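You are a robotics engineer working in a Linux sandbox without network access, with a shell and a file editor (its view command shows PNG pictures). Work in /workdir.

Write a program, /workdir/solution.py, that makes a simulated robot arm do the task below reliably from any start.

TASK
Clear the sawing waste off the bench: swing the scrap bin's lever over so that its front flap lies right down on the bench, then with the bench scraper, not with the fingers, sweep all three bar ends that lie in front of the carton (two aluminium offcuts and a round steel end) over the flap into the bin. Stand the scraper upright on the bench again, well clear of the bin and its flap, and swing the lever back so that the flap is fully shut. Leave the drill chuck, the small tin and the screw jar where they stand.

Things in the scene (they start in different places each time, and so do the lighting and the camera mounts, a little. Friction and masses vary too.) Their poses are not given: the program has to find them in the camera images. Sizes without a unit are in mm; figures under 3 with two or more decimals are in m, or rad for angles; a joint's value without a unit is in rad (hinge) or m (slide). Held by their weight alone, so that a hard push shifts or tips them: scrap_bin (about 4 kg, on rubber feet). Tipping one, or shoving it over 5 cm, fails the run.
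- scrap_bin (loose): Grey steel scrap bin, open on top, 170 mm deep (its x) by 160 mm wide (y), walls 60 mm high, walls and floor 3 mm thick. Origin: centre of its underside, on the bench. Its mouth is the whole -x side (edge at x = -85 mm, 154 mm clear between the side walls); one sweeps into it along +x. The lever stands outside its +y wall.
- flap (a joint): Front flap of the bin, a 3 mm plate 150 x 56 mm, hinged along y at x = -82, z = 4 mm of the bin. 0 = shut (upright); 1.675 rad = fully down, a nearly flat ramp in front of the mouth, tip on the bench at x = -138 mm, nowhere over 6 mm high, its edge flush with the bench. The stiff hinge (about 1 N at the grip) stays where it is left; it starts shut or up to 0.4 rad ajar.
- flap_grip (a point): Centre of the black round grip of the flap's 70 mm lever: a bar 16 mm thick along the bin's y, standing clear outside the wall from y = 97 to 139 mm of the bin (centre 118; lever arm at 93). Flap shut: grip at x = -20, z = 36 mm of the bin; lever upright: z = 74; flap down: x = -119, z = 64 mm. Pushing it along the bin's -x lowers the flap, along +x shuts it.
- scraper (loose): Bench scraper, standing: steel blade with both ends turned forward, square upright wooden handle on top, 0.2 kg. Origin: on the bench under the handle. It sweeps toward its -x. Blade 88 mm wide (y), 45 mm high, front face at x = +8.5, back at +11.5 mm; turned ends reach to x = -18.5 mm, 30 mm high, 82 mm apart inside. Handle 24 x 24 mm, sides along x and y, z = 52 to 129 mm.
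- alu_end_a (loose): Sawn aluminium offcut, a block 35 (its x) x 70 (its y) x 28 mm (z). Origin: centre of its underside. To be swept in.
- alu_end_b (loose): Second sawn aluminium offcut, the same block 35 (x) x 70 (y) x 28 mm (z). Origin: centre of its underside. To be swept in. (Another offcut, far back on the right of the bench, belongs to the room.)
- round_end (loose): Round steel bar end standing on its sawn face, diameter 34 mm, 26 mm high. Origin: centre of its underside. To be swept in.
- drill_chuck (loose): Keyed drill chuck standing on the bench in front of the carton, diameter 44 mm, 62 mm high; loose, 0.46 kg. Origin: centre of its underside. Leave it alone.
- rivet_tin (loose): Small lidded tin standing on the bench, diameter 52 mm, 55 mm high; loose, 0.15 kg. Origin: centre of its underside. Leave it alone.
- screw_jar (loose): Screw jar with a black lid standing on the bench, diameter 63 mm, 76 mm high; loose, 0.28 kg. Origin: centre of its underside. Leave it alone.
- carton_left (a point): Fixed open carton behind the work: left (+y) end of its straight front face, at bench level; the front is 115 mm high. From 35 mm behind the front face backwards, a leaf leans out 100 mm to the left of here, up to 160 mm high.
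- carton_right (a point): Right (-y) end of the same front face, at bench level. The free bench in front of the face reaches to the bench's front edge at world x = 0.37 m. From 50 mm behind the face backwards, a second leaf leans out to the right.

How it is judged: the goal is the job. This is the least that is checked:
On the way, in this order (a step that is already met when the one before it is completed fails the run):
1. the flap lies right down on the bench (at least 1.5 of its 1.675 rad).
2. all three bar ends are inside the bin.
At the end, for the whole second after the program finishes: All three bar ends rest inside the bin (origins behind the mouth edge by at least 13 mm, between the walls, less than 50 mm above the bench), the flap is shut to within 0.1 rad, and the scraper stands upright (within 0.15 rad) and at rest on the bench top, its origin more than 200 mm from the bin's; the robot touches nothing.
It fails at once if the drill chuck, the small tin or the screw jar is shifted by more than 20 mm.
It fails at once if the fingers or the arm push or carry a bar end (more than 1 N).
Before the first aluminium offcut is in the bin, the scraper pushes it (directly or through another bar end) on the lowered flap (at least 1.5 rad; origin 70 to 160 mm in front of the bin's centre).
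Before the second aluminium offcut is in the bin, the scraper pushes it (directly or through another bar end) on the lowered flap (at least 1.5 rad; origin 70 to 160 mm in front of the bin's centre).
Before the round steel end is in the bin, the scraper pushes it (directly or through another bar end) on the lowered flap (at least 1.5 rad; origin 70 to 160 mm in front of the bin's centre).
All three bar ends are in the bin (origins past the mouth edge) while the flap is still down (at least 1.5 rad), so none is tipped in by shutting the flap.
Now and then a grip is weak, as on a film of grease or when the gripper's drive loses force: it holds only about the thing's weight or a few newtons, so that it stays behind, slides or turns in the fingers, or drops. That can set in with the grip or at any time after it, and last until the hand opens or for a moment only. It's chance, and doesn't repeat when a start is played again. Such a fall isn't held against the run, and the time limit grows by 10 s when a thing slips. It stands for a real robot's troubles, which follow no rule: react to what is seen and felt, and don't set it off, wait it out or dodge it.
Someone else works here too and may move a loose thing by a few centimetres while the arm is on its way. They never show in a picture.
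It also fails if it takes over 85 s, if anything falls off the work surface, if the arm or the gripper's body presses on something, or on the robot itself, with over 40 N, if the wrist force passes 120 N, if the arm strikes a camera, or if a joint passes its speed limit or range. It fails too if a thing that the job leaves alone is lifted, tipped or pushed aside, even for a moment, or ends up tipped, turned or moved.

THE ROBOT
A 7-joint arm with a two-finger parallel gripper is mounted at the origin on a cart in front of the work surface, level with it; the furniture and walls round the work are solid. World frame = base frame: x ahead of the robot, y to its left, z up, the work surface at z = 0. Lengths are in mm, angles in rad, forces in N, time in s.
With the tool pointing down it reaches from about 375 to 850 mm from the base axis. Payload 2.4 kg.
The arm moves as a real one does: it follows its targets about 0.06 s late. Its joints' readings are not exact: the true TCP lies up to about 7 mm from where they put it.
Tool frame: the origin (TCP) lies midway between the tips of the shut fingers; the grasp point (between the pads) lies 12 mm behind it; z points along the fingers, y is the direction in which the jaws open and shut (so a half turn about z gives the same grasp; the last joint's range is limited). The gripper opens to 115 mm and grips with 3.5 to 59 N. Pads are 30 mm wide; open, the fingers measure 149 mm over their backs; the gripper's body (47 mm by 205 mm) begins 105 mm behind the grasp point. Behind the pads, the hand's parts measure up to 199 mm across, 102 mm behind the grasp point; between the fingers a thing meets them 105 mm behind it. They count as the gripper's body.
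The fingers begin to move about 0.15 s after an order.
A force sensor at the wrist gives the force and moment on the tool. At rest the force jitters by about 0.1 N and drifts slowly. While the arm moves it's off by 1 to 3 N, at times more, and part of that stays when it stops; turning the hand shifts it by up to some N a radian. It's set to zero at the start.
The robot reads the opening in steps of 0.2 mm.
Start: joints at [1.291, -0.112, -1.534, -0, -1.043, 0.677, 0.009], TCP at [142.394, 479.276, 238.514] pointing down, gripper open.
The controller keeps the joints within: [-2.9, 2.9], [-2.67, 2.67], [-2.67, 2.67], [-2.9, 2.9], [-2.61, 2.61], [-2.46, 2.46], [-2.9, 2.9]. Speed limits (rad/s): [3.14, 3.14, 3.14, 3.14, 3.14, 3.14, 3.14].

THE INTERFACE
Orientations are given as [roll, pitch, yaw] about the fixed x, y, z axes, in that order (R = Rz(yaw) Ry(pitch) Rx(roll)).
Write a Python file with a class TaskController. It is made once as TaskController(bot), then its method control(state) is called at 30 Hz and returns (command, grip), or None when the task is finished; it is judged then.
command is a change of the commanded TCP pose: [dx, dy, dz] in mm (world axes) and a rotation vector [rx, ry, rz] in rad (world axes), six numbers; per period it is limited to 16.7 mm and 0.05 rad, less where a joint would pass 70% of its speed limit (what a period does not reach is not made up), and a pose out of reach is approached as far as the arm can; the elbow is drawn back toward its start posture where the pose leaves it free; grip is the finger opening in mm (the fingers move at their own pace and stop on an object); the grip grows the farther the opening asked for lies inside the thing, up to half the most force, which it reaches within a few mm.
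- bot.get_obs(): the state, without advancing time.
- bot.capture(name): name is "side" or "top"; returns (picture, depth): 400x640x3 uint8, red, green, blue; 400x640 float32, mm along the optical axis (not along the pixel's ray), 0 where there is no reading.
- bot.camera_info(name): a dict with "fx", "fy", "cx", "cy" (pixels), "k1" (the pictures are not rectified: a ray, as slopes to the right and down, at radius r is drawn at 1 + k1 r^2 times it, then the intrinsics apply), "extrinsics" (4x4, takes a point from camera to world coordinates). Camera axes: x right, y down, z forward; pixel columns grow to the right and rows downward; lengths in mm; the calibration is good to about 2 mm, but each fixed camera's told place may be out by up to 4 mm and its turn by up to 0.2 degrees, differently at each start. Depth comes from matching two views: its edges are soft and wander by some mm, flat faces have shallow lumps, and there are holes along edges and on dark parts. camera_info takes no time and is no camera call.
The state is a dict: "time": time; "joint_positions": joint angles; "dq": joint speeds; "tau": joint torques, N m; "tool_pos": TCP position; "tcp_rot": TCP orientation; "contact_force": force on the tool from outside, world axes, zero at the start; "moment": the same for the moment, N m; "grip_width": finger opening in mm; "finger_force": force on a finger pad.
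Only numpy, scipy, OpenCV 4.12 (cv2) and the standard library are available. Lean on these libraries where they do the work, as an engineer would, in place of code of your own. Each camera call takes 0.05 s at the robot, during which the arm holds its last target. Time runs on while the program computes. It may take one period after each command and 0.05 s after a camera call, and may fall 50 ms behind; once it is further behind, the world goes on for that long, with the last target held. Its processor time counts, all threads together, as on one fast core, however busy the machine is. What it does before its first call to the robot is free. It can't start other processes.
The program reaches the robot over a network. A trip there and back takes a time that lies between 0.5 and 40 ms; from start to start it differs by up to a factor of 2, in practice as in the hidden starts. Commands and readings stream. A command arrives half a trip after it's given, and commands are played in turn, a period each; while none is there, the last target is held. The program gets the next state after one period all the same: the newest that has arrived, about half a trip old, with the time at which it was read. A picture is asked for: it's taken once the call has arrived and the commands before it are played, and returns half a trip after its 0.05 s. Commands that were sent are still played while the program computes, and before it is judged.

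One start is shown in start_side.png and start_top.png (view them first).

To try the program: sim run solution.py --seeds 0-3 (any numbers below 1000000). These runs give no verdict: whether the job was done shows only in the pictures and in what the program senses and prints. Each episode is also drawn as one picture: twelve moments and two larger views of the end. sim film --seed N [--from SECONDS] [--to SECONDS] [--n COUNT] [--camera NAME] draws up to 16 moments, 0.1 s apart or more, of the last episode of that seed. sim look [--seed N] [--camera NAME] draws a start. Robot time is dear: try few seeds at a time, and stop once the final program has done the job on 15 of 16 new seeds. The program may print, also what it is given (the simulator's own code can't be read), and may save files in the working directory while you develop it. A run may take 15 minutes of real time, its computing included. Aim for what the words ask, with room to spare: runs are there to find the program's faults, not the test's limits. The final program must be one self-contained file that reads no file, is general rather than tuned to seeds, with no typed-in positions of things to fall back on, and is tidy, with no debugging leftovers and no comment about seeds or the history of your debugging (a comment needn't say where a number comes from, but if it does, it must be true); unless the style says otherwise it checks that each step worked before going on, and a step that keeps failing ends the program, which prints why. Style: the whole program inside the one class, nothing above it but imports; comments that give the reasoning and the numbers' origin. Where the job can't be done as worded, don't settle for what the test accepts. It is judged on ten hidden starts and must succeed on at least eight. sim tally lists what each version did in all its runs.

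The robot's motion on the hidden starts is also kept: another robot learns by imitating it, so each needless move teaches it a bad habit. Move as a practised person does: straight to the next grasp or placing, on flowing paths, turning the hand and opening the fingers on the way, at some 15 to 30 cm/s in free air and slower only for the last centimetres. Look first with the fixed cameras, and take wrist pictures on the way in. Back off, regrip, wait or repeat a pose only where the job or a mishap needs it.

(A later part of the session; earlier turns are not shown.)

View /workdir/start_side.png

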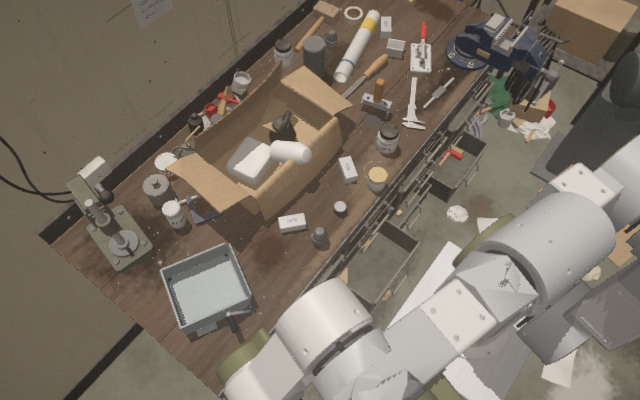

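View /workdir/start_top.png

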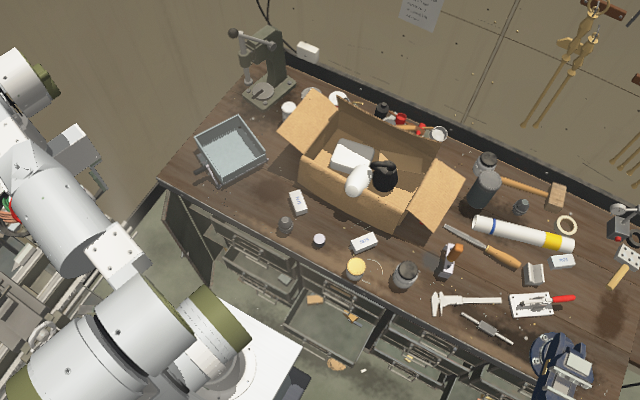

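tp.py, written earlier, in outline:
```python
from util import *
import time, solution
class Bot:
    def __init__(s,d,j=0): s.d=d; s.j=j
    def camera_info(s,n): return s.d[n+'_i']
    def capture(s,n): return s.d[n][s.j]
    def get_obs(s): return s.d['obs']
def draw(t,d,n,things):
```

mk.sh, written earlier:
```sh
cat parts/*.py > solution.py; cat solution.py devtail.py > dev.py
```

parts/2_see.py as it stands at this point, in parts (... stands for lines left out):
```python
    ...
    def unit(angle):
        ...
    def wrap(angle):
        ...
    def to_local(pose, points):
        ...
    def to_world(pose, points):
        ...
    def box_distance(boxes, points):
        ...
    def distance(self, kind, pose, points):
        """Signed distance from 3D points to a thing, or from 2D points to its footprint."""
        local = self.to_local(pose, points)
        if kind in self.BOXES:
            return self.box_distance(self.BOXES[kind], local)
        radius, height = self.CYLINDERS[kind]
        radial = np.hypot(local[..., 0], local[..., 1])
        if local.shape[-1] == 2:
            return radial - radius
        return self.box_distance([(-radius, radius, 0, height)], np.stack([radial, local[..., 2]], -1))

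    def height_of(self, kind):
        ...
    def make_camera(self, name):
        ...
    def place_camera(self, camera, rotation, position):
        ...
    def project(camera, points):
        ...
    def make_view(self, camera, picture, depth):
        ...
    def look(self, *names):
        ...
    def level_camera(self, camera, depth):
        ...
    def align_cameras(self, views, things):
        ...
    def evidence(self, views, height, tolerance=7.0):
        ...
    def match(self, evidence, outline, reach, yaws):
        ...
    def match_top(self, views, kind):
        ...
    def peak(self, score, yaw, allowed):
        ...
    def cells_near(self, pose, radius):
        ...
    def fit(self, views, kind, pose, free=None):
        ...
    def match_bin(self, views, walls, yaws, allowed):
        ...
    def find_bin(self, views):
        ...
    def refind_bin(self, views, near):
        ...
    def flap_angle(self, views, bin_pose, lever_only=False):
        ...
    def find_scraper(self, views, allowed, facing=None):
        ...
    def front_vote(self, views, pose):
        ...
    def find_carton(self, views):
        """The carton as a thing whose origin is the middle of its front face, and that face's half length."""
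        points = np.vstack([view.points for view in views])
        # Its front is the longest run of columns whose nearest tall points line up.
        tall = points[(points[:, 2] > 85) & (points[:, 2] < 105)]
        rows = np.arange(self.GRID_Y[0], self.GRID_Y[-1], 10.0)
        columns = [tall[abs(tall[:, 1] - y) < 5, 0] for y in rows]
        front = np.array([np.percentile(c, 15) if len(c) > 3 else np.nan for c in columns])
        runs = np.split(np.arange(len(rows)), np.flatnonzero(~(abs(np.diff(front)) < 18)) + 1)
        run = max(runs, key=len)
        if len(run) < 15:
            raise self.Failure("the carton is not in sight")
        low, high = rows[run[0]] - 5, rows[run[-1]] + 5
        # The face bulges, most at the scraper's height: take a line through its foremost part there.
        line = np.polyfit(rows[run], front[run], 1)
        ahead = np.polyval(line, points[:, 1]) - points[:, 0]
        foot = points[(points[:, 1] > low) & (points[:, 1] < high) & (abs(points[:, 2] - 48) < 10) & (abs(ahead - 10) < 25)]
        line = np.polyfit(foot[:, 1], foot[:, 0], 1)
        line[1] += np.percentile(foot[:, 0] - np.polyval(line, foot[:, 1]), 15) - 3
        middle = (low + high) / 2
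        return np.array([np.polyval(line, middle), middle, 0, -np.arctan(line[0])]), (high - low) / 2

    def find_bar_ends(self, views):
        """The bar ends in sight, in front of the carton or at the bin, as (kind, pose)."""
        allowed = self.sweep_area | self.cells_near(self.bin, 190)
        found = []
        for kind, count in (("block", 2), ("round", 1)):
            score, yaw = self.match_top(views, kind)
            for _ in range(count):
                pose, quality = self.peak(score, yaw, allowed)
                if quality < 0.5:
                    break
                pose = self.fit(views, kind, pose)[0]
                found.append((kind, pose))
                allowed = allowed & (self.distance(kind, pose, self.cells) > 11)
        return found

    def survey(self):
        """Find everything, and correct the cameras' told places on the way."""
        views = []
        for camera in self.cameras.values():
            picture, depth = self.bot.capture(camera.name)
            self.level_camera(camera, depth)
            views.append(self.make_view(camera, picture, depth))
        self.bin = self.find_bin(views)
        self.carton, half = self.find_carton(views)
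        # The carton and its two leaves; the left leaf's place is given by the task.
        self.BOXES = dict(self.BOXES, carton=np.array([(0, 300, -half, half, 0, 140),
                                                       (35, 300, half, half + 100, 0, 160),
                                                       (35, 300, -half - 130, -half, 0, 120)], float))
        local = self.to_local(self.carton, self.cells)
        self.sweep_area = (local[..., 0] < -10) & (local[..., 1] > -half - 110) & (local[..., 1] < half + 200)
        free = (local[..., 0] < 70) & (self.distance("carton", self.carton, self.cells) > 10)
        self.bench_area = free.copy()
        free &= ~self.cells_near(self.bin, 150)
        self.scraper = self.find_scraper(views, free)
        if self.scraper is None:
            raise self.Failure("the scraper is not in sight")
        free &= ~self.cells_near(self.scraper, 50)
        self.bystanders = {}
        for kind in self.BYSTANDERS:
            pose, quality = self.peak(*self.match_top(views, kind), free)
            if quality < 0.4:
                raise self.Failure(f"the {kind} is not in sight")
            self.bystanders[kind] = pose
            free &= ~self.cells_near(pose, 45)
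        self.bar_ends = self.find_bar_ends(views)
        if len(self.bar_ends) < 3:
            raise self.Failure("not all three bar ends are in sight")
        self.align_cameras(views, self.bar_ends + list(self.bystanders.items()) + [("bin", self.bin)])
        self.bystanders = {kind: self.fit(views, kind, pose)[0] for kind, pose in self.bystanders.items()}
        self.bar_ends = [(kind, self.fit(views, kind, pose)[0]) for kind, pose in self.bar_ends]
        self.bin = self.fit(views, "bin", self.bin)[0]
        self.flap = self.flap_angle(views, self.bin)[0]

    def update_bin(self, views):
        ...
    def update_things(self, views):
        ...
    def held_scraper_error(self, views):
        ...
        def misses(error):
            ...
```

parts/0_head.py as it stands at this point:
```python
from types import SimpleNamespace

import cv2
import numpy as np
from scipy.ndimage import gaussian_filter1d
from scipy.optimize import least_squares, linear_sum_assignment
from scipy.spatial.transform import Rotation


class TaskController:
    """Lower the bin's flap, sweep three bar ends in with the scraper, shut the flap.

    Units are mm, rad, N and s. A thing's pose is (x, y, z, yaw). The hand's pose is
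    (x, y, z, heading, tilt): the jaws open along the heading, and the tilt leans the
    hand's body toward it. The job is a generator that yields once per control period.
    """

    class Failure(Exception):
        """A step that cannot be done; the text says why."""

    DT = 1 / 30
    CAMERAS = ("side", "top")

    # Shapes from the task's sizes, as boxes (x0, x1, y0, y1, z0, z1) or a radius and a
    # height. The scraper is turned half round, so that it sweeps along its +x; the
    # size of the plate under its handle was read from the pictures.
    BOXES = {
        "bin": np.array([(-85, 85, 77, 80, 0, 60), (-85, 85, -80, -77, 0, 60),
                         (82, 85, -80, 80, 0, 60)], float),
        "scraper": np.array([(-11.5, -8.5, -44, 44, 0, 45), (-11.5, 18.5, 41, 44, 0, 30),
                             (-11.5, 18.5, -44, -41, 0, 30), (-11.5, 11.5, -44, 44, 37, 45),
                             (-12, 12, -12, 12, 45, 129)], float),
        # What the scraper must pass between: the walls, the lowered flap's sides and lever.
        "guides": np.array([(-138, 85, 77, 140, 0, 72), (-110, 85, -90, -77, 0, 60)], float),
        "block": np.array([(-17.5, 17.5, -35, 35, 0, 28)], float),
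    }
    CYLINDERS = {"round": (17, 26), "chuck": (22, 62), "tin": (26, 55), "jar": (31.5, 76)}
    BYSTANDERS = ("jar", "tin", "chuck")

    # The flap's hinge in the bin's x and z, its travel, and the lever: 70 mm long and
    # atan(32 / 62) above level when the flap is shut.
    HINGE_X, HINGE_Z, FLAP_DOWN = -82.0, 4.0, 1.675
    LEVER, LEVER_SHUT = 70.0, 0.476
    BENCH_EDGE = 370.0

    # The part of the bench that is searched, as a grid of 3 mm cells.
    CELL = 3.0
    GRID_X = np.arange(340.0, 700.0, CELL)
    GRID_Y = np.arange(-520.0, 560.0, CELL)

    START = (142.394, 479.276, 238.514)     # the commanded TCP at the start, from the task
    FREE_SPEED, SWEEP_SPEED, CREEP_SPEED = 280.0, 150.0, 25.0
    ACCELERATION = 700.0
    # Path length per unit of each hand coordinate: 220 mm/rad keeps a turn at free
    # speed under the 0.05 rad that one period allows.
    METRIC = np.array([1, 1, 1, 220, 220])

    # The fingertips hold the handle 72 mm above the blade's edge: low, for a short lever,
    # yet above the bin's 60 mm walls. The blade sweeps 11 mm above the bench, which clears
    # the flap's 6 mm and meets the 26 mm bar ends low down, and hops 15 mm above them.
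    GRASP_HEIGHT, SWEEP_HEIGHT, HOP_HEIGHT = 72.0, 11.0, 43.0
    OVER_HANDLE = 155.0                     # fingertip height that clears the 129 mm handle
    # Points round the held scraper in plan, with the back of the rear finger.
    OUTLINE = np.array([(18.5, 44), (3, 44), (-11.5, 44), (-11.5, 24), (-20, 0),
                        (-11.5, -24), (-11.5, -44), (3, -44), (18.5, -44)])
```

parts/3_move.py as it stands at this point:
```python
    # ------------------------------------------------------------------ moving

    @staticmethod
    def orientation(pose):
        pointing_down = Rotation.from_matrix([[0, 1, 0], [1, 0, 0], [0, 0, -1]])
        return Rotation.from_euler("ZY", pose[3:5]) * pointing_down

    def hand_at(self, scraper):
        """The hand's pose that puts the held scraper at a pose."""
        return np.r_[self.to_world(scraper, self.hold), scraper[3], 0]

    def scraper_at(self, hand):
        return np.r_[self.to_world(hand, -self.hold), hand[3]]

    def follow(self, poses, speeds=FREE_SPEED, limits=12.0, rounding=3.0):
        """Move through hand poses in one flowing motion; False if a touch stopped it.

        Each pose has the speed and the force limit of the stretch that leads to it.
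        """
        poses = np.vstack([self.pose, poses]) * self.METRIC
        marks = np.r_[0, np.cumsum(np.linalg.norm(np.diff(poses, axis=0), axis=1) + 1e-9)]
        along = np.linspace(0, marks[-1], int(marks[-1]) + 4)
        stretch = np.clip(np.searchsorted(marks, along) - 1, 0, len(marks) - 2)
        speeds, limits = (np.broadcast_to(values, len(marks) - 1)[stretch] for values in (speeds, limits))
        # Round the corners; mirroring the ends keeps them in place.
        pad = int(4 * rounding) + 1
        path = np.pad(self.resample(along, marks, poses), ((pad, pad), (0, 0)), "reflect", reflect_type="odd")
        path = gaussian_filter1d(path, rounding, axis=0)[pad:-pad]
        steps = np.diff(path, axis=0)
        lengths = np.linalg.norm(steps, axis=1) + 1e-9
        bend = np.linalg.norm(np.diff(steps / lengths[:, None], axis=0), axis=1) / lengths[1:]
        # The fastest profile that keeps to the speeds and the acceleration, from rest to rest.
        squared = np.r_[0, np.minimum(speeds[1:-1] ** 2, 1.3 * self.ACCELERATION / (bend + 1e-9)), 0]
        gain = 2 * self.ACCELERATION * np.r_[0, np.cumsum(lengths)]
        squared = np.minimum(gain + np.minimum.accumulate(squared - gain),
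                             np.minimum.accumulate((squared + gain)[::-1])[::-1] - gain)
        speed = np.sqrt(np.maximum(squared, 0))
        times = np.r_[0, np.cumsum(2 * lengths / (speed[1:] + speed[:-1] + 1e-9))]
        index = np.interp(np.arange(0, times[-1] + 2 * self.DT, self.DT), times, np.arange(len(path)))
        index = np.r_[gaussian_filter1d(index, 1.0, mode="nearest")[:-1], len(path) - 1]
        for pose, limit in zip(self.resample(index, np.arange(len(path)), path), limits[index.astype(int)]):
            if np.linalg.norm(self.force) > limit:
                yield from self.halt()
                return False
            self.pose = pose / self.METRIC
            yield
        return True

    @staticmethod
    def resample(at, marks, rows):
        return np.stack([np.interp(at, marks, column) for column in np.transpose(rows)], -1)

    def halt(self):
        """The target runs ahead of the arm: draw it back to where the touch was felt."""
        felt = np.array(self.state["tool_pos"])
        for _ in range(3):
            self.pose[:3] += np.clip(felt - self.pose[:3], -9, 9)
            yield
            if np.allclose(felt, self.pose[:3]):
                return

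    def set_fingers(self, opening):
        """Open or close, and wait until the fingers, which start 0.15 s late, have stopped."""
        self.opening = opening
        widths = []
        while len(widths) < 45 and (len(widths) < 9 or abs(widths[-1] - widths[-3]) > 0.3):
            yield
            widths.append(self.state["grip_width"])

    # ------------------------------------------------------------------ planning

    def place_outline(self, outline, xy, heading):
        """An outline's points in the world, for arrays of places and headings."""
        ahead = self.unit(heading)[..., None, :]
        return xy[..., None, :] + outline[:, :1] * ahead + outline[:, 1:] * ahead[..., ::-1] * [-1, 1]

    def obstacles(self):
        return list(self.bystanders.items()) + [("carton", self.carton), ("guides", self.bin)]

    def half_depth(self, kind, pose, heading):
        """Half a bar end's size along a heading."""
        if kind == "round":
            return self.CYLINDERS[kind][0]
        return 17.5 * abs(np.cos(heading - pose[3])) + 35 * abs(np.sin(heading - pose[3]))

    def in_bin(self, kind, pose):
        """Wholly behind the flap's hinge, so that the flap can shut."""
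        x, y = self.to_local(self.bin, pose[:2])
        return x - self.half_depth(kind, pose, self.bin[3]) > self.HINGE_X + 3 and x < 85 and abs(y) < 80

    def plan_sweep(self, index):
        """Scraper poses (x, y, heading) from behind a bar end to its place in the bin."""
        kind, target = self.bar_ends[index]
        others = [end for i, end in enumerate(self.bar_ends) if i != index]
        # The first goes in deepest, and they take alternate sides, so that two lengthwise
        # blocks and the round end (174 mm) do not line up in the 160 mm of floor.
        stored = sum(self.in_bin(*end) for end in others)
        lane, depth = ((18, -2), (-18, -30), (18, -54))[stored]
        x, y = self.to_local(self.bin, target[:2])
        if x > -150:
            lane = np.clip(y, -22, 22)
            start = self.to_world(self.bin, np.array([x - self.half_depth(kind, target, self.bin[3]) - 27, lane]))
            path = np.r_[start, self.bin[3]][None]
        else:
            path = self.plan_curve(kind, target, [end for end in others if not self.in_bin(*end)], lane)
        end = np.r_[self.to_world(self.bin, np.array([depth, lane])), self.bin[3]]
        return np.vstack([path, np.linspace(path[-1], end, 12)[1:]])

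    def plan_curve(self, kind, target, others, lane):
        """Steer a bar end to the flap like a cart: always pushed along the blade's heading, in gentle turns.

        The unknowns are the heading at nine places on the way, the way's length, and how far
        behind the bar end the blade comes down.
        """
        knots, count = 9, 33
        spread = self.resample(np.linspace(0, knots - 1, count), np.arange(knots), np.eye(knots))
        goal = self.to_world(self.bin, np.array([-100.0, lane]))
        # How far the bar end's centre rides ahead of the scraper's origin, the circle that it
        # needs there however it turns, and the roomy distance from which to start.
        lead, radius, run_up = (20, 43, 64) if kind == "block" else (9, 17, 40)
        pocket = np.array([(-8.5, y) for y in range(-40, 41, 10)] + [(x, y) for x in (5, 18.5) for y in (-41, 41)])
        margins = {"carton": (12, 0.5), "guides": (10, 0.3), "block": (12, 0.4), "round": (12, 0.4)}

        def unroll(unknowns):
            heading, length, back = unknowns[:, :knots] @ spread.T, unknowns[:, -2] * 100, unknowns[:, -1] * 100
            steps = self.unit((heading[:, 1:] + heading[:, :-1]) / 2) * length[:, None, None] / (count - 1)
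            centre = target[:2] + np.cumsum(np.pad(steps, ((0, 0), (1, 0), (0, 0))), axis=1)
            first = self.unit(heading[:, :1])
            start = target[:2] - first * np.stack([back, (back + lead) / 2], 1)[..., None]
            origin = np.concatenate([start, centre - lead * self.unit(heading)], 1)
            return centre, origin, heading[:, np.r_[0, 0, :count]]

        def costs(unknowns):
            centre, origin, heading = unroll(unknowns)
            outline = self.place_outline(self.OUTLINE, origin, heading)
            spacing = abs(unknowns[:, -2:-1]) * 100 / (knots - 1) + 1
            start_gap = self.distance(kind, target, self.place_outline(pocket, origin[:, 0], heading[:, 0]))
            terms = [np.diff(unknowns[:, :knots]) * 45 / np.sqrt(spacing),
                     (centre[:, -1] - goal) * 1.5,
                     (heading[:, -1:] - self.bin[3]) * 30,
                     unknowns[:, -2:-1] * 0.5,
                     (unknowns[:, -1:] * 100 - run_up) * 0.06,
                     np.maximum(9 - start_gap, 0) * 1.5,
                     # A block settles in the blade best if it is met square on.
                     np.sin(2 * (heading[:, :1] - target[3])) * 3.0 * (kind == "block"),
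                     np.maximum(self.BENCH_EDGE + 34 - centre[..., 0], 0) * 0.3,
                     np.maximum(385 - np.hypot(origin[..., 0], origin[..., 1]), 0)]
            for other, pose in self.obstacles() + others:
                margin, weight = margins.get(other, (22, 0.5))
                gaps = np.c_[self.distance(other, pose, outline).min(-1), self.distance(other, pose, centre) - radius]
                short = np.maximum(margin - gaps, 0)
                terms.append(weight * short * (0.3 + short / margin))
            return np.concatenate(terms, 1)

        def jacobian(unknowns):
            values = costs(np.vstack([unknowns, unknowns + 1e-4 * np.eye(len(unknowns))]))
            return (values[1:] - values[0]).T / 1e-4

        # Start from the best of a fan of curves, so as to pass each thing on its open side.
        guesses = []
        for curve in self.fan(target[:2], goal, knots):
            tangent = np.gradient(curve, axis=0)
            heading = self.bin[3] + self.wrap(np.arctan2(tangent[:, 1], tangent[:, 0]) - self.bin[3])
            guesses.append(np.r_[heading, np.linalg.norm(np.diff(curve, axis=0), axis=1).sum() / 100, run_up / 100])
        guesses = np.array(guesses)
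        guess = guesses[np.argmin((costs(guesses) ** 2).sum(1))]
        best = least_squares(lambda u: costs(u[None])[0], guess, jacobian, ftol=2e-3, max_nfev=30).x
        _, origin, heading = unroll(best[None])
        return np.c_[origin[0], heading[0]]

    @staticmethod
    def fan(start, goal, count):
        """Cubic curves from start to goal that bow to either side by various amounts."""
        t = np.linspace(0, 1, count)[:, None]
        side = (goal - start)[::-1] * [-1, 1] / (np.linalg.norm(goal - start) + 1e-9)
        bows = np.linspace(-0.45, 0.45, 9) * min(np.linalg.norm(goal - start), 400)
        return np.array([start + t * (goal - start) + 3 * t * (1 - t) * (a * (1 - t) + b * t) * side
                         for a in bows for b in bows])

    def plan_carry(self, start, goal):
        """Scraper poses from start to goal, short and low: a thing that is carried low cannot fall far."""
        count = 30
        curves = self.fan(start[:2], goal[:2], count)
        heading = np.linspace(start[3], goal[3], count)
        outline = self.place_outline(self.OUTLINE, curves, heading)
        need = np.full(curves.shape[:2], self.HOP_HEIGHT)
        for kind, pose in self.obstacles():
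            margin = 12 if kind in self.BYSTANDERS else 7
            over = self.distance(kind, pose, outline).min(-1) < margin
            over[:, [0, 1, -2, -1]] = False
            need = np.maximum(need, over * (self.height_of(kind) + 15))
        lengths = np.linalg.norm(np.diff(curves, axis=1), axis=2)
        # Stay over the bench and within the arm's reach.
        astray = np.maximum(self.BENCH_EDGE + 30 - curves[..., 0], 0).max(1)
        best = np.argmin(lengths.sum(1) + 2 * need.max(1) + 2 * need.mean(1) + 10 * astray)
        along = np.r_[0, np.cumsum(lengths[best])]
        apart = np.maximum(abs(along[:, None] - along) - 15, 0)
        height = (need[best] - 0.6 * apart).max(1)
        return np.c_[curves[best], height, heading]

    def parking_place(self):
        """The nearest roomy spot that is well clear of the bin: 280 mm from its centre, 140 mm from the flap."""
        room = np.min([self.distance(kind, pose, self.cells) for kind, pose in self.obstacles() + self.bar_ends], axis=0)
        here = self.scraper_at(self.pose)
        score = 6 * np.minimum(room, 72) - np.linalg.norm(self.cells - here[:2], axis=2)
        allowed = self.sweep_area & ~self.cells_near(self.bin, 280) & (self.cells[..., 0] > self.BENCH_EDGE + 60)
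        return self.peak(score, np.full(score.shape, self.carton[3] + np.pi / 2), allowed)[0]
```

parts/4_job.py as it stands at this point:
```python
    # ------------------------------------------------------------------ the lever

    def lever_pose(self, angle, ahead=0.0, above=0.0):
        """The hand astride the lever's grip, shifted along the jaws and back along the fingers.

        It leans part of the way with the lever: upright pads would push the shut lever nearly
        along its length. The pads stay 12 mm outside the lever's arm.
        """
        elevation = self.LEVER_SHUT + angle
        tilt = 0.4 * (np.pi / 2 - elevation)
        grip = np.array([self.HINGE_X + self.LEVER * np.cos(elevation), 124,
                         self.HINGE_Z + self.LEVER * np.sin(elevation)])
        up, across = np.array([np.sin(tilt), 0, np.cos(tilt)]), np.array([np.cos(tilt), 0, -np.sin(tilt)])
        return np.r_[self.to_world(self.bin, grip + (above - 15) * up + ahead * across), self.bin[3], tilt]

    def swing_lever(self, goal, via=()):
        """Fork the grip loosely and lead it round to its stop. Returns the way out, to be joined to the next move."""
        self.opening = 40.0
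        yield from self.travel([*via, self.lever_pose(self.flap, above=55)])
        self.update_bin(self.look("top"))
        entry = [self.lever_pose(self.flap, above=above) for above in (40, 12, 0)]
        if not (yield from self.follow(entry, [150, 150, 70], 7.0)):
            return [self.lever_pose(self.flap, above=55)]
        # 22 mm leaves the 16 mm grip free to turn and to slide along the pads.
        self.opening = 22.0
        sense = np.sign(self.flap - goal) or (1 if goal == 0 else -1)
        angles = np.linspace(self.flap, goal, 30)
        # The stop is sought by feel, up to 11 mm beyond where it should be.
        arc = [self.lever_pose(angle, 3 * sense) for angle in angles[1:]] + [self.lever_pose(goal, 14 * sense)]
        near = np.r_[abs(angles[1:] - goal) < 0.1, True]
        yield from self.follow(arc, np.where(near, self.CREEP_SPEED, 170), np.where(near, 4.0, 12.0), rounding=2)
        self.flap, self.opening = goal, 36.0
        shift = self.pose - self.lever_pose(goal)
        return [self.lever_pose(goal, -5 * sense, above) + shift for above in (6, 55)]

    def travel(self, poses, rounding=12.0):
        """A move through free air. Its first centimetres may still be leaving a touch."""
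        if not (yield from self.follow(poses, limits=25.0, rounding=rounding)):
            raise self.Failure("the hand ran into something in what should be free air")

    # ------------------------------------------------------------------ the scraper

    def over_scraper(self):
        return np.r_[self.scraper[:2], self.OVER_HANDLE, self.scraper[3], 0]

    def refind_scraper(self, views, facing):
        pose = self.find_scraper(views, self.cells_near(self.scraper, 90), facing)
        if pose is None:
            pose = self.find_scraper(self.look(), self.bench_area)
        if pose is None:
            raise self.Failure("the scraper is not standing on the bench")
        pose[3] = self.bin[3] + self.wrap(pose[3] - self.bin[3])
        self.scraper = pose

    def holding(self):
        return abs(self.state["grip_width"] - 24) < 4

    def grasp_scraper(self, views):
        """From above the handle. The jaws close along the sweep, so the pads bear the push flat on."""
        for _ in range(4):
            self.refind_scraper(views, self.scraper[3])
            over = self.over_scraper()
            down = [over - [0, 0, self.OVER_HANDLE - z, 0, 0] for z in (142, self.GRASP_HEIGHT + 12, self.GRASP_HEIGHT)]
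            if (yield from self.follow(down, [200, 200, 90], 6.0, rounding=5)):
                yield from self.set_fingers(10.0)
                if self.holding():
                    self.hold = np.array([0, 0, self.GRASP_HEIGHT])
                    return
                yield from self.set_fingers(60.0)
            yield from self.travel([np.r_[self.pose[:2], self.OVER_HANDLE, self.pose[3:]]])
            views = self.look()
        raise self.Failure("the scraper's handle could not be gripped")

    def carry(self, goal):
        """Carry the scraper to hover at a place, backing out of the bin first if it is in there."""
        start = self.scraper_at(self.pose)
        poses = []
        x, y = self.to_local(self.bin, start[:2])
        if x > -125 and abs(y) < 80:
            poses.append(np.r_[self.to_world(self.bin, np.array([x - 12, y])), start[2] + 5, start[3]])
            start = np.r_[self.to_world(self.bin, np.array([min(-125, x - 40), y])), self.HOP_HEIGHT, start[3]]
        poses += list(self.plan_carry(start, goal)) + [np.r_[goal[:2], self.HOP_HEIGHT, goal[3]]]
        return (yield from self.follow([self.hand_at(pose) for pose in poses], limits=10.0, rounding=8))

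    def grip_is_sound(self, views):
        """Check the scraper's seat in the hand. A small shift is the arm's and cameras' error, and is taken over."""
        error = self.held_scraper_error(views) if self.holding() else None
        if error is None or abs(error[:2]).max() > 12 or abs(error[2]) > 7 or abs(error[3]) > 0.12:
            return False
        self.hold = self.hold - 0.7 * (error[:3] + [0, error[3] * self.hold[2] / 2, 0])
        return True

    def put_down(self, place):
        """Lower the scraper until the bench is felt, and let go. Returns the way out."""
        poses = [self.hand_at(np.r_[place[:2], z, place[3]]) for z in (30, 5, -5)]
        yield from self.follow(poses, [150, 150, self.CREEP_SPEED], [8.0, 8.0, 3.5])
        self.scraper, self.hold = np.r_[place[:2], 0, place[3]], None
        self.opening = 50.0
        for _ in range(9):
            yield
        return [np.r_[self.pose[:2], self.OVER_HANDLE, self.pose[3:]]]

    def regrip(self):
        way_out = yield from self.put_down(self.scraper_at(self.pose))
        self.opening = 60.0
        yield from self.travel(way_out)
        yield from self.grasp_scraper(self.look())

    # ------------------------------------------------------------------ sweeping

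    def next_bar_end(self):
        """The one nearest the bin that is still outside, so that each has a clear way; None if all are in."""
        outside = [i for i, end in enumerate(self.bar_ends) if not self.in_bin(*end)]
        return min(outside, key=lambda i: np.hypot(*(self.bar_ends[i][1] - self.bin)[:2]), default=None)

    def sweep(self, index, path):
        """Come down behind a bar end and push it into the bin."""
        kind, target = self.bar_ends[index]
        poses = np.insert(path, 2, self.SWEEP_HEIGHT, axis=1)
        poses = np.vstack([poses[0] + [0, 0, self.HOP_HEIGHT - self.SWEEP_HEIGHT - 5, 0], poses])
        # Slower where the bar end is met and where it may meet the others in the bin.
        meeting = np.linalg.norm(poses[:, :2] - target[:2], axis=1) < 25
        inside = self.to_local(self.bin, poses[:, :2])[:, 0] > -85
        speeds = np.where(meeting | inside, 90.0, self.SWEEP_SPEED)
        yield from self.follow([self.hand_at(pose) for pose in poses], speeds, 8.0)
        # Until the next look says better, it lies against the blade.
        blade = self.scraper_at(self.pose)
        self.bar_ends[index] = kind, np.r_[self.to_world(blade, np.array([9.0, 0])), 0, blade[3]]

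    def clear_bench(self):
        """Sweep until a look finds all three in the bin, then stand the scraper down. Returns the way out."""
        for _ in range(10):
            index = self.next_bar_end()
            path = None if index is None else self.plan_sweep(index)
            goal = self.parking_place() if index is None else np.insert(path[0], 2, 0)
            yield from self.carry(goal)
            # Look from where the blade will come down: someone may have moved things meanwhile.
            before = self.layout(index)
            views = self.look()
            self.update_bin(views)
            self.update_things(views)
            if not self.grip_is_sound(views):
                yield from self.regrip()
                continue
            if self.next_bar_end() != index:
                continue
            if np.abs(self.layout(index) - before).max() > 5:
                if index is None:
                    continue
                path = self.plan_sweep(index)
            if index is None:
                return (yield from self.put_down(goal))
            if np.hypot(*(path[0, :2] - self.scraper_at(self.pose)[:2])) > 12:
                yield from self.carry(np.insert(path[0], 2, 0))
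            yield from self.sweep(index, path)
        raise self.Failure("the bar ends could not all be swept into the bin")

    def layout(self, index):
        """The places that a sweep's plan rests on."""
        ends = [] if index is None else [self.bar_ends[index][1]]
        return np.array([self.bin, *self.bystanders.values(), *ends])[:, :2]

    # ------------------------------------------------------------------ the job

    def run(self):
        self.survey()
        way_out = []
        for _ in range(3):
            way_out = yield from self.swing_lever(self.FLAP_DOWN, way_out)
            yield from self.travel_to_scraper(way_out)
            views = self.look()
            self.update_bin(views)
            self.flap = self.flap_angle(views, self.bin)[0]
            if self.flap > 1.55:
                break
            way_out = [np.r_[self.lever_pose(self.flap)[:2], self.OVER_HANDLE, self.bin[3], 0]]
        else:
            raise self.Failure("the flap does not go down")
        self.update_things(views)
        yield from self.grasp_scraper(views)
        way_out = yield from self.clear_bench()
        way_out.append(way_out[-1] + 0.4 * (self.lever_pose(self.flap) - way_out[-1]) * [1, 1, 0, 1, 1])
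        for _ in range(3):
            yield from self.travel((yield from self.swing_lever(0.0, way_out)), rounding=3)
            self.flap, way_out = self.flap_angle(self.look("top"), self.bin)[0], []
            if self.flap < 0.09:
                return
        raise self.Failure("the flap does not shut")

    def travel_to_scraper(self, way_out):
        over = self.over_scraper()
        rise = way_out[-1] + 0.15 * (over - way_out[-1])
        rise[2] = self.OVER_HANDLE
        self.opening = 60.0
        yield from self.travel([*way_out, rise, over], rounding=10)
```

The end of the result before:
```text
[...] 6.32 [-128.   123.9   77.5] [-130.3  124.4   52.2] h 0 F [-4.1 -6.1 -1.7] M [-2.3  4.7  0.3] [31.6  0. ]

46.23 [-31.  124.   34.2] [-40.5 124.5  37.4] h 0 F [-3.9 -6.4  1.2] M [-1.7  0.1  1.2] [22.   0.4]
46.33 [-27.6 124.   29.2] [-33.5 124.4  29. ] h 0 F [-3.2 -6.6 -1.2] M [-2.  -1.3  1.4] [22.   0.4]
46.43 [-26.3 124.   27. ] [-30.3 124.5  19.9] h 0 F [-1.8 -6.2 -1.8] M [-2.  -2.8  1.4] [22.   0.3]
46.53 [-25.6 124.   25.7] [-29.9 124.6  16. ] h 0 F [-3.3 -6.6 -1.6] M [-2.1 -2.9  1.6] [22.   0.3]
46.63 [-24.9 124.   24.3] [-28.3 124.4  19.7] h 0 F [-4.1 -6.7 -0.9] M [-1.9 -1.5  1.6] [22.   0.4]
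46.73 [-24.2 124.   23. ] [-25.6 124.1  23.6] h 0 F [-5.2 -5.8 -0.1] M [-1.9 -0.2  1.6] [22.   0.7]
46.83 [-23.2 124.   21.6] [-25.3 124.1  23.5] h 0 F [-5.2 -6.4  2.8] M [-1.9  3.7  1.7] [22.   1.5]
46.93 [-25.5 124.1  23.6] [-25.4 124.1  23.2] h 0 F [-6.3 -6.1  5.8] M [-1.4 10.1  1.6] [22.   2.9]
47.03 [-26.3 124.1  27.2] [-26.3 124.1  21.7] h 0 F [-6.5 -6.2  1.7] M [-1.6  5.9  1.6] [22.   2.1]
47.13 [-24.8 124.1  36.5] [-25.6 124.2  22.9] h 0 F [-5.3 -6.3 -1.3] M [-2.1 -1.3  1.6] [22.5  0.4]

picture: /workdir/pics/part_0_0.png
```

```bash
cd /workdir; cat solution.py > probe.py; cat >> probe.py <<'E'

Base=TaskController
class TaskController(Base):
    def run(s):
        s.survey(); P=np.vstack([v.points for v in s.look()]); s.opening=0
        print(s.carton)
        for y in (100,10,-130):
            yield from s.travel([np.r_[s.pose[:2],max(s.pose[2],160),s.pose[3:]],[515,y,160,np.pi/2,0],[515,y,48,np.pi/2,0]])
            for _ in range(8): yield
            r=yield from s.follow([[570,y,48,np.pi/2,0]],25,3.5)
            Q=P[(abs(P[:,1]-y)<8)&(P[:,0]>535)&(P[:,0]<590)]
            print(y,r,s.state['tool_pos']+[15,0,0],s.force,[round(np.median(Q[abs(Q[:,2]-z)<7,0])) for z in (18,35,50,70)])
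            yield from s.travel([[520,y,48,np.pi/2,0]])
E
sim run probe.py --seeds 0
```

```text
seed 0: ran (15.77 s, 0.31 s of it while the program computed)
  peaks (forces smoothed over 0.04 s; joint_speed as a share of its limit): {'wrist_N': 7.94, 'joint_speed': 0.18}
  printed:
    [ 5.50772279e+02 -6.50000000e+01  0.00000000e+00 -5.04955778e-02]
    100 False [568.70328213  99.85738207  47.70044205] [-3.8026556   0.34429338  3.07592566] [568, 571, 575, 580]
    10 False [559.50351685   9.97927608  47.7361027 ] [-3.88031325  0.63038549  3.38970026] [553, 557, 561, 566]
    -130 False [ 550.66807489 -130.2593984    47.77890065] [-3.71784936 -0.87432675  3.31877625] [548, 549, 552, 558]
seed 0 drawn, picture: /workdir/pics/film_15_0.png
1 run
```

```bash
cd /workdir; sed -i 's/for y in (100,10,-130)/for y in (118,5)/; s/y,48,/y,12,/g' probe.py; sim run probe.py --seeds 0
```

```text
seed 0: stopped at 6.59 s: the program stopped with an error, or used up its computing time (6.59 s, 0.31 s of it while the program computed)
  peaks (forces smoothed over 0.04 s; joint_speed as a share of its limit): {'wrist_N': 1.75, 'joint_speed': 0.18}
  printed:
    numpy/_core/fromnumeric.py:3860: RuntimeWarning: Mean of empty slice.
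      return _methods._mean(a, axis=axis, dtype=dtype,
    numpy/_core/_methods.py:144: RuntimeWarning: invalid value encountered in scalar divide
      ret = ret.dtype.type(ret / rcount)
    Traceback (most recent call last):
      File "/workdir/probe.py", line 88, in control
        next(self.job)
        ~~~~^^^^^^^^^^
      File "/workdir/probe.py", line 880, in run
        print(y,r,s.state['tool_pos']+[15,0,0],s.force,[round(np.median(Q[abs(Q[:,2]-z)<7,0])) for z in (18,35,50,70)])
                                                        ~~~~~^^^^^^^^^^^^^^^^^^^^^^^^^^^^^^^^^
    ValueError: cannot convert float NaN to integer
    [ 5.50125131e+02 -5.00000000e+01  0.00000000e+00 -6.00958416e-02]
seed 0 drawn, picture: /workdir/pics/film_16_0.png
1 run
```

```bash
cd /workdir; sed -i 's/,\[round(np.median.*$/)/; s/for y in (118,5)/for y in (112,5)/' probe.py; sim run probe.py --seeds 0; wc -l parts/*
```

```text
seed 0: ran (11.52 s, 0.33 s of it while the program computed)
  peaks (forces smoothed over 0.04 s; joint_speed as a share of its limit): {'wrist_N': 8.7, 'joint_speed': 0.18}
  printed:
    [ 5.50848035e+02 -5.50000000e+01  0.00000000e+00 -5.62290631e-02]
    112 False [562.33710076 111.87436373  11.65468505] [-4.61283925  0.70348956  3.91043954]
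    5 False [547.85340523   4.90506526  11.62073424] [-3.6227028   0.06302501  3.21634558]
seed 0 drawn, picture: /workdir/pics/film_17_0.png
1 run
   66 parts/0_head.py
   30 parts/1_init.py
  369 parts/2_see.py
  208 parts/3_move.py
  195 parts/4_job.py
  868 total
```

```bash
cd /workdir; cat > ed.py <<'E'
def ed(f,*pairs):
    f='/workdir/parts/'+f; s=open(f).read()
    for a,b in zip(pairs[::2],pairs[1::2]):
        if isinstance(a,tuple):
            i=s.index(a[0]); j=s.index(a[1],i) if a[1] else len(s); s=s[:i]+b+s[j:]
        else:
            assert s.count(a)==1,(s.count(a),a); s=s.replace(a,b)
    open(f,'w').write(s)
E
python3 - <<'E'
from ed import ed
ed('2_see.py',
'''        if kind in self.BOXES:
            return self.box_distance''','''        if kind == "carton":
            local[..., 0] -= self.carton_bow * np.minimum(local[..., 1] ** 2, self.BOXES[kind][0, 3] ** 2)
        if kind in self.BOXES:
            return self.box_distance''',
'''"""The carton as a thing whose origin is the middle of its front face, and that face's half length."""''','''"""The middle of the carton's front face as a pose, that face's half length, and its bow."""''',
('        # The face bulges, most','    def find_bar_ends'),'''        middle, half = (low + high) / 2, (high - low) / 2
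        # The face is bowed and leans back; what counts is its foot, at the blade's edge.
        ahead = np.polyval(np.polyfit(rows[run], front[run], 1), points[:, 1]) - points[:, 0]
        face = points[(abs(points[:, 1] - middle) < half - 15) & (points[:, 2] < 75)
                      & (abs(ahead - 0.25 * (95 - points[:, 2])) < 16)]
        y = face[:, 1] - middle
        design = np.c_[np.ones(len(y)), y, y * y, face[:, 2] - self.SWEEP_HEIGHT]
        near = np.ones(len(y), bool)
        for band in (8, 5, 4, 4):
            surface = np.linalg.lstsq(design[near], face[near, 0], rcond=None)[0]
            near = abs(design @ surface - face[:, 0]) < band
        # Feeling for the face with a finger met it some 3 mm before the seen surface.
        return np.array([surface[0] - 3, middle, 0, -np.arctan(surface[1])]), half, surface[2]

''',
'self.carton, half = self','self.carton, half, self.carton_bow = self',
"(35, 300, half, half + 100","(25, 300, half, half + 100","(35, 300, -half - 130, -half, 0, 120)","(35, 300, -half - 110, -half, 0, 120)",
"(0, 300, -half, half, 0, 140)","(0, 300, -half, half, 0, 140)")
ed('0_head.py','280.0, 150.0, 25.0','280.0, 160.0, 30.0','[1, 1, 1, 220, 220]','[1, 1, 1, 220, 400]',
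'''    # speed under the 0.05 rad that one period allows.''','''    # speed under the 0.05 rad that one period allows; a tilt swings the wrist, 400 mm up.''',
'72.0, 11.0, 43.0','72.0, 9.0, 43.0',
('The blade sweeps 11 mm','    GRASP_HEIGHT'),'''The blade sweeps 9 mm above the bench, to meet the bar
    # ends low down, and hops over them with 15 mm to spare.
''')
ed('3_move.py',
'limits=12.0, rounding=3.0):','limits=12.0, rounding=3.0, pace=FREE_SPEED):',
'''leads to it.
''','''leads to it;
        `pace` limits travel and turning together.
''',
'''        squared = np.r_[0, np.minimum(speeds[1:-1] ** 2,''','''        speeds = np.minimum(speeds[1:] * lengths / (np.linalg.norm(steps[:, :3], axis=1) + 1e-9), pace)
        squared = np.r_[0, np.minimum(speeds[:-1] ** 2,''',
'''the way's length, and how far
        behind the bar end the blade comes down.''','''how far beside the bar end's
        centre the blade aims, the way's length, and how far behind the bar end it comes down.''',
'''            centre = target[:2] + np.cumsum(np.pad(steps, ((0, 0), (1, 0), (0, 0))), axis=1)
            first = self.unit(heading[:, :1])
            start = target[:2] - first *''','''            first = self.unit(heading[:, :1])
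            aim = target[:2] + first[..., ::-1] * [-100, 100] * unknowns[:, -3, None, None]
            centre = aim + np.cumsum(np.pad(steps, ((0, 0), (1, 0), (0, 0))), axis=1)
            start = aim - first *''',
'''            terms = [np.diff''','''            beside, half_width = unknowns[:, -3:-2] * 100, self.half_depth(kind, target, heading[:, :1] + np.pi / 2)
            terms = [np.diff''',
'''                     np.maximum(9 - start_gap, 0) * 1.5,
''','''                     np.maximum(9 - start_gap, 0) * 1.5,
                     beside * 0.25,
                     np.maximum(abs(beside) - np.maximum(33 - half_width, 0), 0) * 2,
''',
'np.r_[heading, np.linalg','np.r_[heading, 0, np.linalg',
'(heading[:, -1:] - self.bin[3]) * 30','(heading[:, -1:] - self.bin[3]) * 18',
'(centre[:, -1] - goal) * 1.5','(centre[:, -1] - goal) * 0.7',
'''[-100.0, lane]''','''[-90.0, lane]''',
'"carton": (12, 0.5)','"carton": (10, 0.5)',
('''        apart = np.maximum(abs(along''','    def parking_place'),'''        # One arch over whatever has to be cleared, rather than a hop for each.
        height = (need[best] - 0.45 * np.maximum(abs(along[:, None] - along) - 15, 0)).max(1)
        height = np.minimum(np.maximum.accumulate(height), np.maximum.accumulate(height[::-1])[::-1])
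        return np.c_[curves[best], height, heading]

''',
'margin = 12 if kind in self.BYSTANDERS else 7','margin = 13 if kind in self.BYSTANDERS else 3',
'''        end = np.r_[self.to_world(self.bin, np.array([depth, lane])), self.bin[3]]
        return np.vstack([path, np.linspace(path[-1], end, 12)[1:]])''','''        end = np.r_[self.to_world(self.bin, np.array([depth, lane])), self.bin[3]]
        return np.vstack([path, np.linspace(path[-1], end, 16)[1:]])''')
ed('4_job.py','tilt = 0.4 * (np.pi / 2 - elevation)','tilt = 0.35 - 0.26 * angle',
'np.where(near, 4.0, 12.0), rounding=2)','np.where(near, 4.5, 12.0),\n                               rounding=2, pace=180)',
'self.opening = 40.0','self.opening = 42.0','self.opening = 50.0','self.opening = 42.0',
'''        poses = np.insert(path, 2, self.SWEEP_HEIGHT, axis=1)
''','''        # The blade rises a little faster than the flap does. A level blade would rub the climbing
        # bar end downward and wedge it on the ramp.
        height = self.SWEEP_HEIGHT + np.interp(self.to_local(self.bin, path[:, :2])[:, 0], (-145, -80), (0, 8))
        poses = np.insert(path, 2, height, axis=1)
''','speeds, 8.0)','speeds, 9.0)','limits=10.0, rounding=8','limits=10.0, rounding=11','90.0, self.SWEEP','100.0, self.SWEEP')
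E
sh mk.sh; export OMP_NUM_THREADS=1 OPENBLAS_NUM_THREADS=1; python3 t4.py | grep '  t'; python3 - <<'E'
from tp import *
for k in range(12):
  t=T(Bot(load(k))); t.survey(); print([round(550+t.distance('carton',t.carton,np.array([[550.,y]]))[0]) for y in (100,60,5,-130,-200)],t.carton[1],t.BOXES['carton'][0,3])
E
```

```text
    t 0.03 0.00 jar 276 tin 129 chuck 20 carton 59 guides 14 block -17 block 129 round 17 R 392 carry z 91.0 mis 32
    t 0.02 0.01 jar 188 tin 53 chuck 20 carton 20 guides 15 block -6 block 45 round -13 R 118 carry z 43.0 mis -59
    t 0.02 0.00 jar 45 tin 15 chuck 20 carton 7 guides 13 block 18 block -16 round 27 R 157 carry z 77.0 mis 62
    t 0.03 0.00 jar 340 tin 117 chuck 14 carton 3 guides 8 block 145 block -17 round 10 R 63 carry z 43.0 mis 41
    t 0.03 0.00 jar 260 tin 36 chuck 14 carton 4 guides 7 block 60 block -6 round -16 R 94 carry z 77.0 mis 72
    t 0.02 0.00 jar 148 tin 13 chuck 14 carton 4 guides 15 block -15 block 18 round 27 R 74 carry z 77.0 mis 14
    t 0.02 0.00 jar 350 tin 121 chuck 20 carton 78 guides 15 block 136 block -16 round 24 R 183 carry z 43.0 mis -30
    t 0.03 0.00 jar 258 tin 75 chuck 21 carton 8 guides 15 block 45 block -6 round -10 R 128 carry z 43.0 mis -39
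    t 0.03 0.00 jar 96 tin 16 chuck 20 carton 8 guides 15 block -17 block 18 round 27 R 169 carry z 70.0 mis -49
    t 0.03 0.00 jar 260 tin 130 chuck 21 carton 6 guides 15 block 122 block -15 round 37 R 69 carry z 91.0 mis -20
    t 0.03 0.01 jar 143 tin 32 chuck 19 carton 8 guides 9 block 13 block -6 round -15 R 117 carry z 77.0 mis 55
    t 0.03 0.00 jar 46 tin 14 chuck 18 carton 7 guides 15 block -15 block 18 round 27 R 96 carry z 77.0 mis -70
    t 0.02 0.00 jar 249 tin 143 chuck 15 carton 6 guides 15 block -16 block 109 round 32 R 80 carry z 91.0 mis -69
    t 0.02 0.00 jar 143 tin 41 chuck 16 carton 6 guides 9 block -6 block 12 round -15 R 108 carry z 77.0 mis 76
    t 0.02 0.00 jar 19 tin 11 chuck 16 carton 5 guides 15 block 18 block -13 round 27 R 87 carry z 77.0 mis 44
    t 0.03 0.01 jar 239 tin 117 chuck 12 carton 4 guides 15 block 116 block -17 round 14 R 98 carry z 70.0 mis 38
    t 0.03 0.00 jar 150 tin 29 chuck 13 carton 5 guides 9 block 28 block -6 round -13 R 118 carry z 77.0 mis 88
    t 0.02 0.00 jar 22 tin 15 chuck 12 carton 4 guides 15 block -13 block 18 round 27 R 96 carry z 77.0 mis 18
    t 0.02 0.00 jar 243 tin 125 chuck 25 carton 66 guides 15 block -15 block 94 round 12 R 358 carry z 91.0 mis -5
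    t 0.02 0.00 jar 159 tin 47 chuck 21 carton 30 guides 15 block -6 block 11 round -14 R 160 carry z 43.0 mis -76
    t 0.03 0.00 jar 26 tin 18 chuck 21 carton 66 guides 15 block 18 block -16 round 27 R 355 carry z 43.0 mis -70
    t 0.03 0.00 jar 242 tin 116 chuck 21 carton 77 guides 15 block 111 block -16 round 39 R 181 carry z 91.0 mis -59
    t 0.03 0.00 jar 142 tin 21 chuck 21 carton 14 guides 15 block 29 block -6 round -11 R 170 carry z 43.0 mis -59
    t 0.02 0.00 jar 22 tin 18 chuck 25 carton 77 guides 15 block -16 block 18 round 27 R 265 carry z 43.0 mis -87
    t 0.03 0.00 jar 336 tin 104 chuck 14 carton 6 guides 15 block -15 block 123 round 22 R 112 carry z 43.0 mis 20
    t 0.03 0.00 jar 258 tin 21 chuck 16 carton 6 guides 12 block -6 block 31 round -13 R 175 carry z 77.0 mis 57
    t 0.03 0.01 jar 160 tin 16 chuck 15 carton 5 guides 15 block 18 block -14 round 27 R 118 carry z 77.0 mis -6
    t 0.02 0.00 jar 263 tin 123 chuck 20 carton 47 guides 14 block 104 block -17 round 45 R 324 carry z 91.0 mis 37
    t 0.03 0.00 jar 201 tin 48 chuck 21 carton 7 guides 15 block 68 block -6 round -8 R 105 carry z 43.0 mis -22
    t 0.03 0.00 jar 37 tin 14 chuck 20 carton 47 guides 13 block -14 block 18 round 27 R 319 carry z 70.0 mis -45
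    t 0.03 0.00 jar 347 tin 129 chuck 12 carton 4 guides 15 block -13 block 96 round 10 R 83 carry z 70.0 mis 85
    t 0.02 0.01 jar 278 tin 38 chuck 13 carton 4 guides 8 block -6 block 33 round -11 R 103 carry z 77.0 mis 45
    t 0.03 0.00 jar 122 tin 15 chuck 13 carton 4 guides 15 block 18 block -14 round 27 R 81 carry z 77.0 mis -72
    t 0.03 0.00 jar 248 tin 111 chuck 16 carton 6 guides 12 block 137 block -16 round 19 R 68 carry z 91.0 mis 78
    t 0.02 0.00 jar 159 tin 22 chuck 17 carton 7 guides 7 block 46 block -6 round -14 R 88 carry z 77.0 mis 65
    t 0.02 0.01 jar 24 tin 20 chuck 16 carton 5 guides 15 block -13 block 18 round 27 R 76 carry z 77.0 mis -2
[559, 553, 546, 538, 540] -60.0 175.0
[560, 554, 548, 541, 543] -45.0 180.0
[561, 556, 551, 544, 544] -50.0 175.0
[559, 554, 548, 542, 543] -40.0 185.0
[556, 551, 545, 538, 538] -55.0 180.0
[556, 550, 544, 536, 536] -60.0 175.0
[556, 551, 545, 539, 540] -60.0 175.0
[558, 552, 546, 538, 539] -60.0 165.0
[561, 555, 549, 542, 543] -70.0 165.0
[562, 556, 551, 545, 546] -60.0 175.0
[559, 553, 547, 540, 541] -90.0 205.0
[567, 559, 549, 538, 539] -60.0 165.0
```

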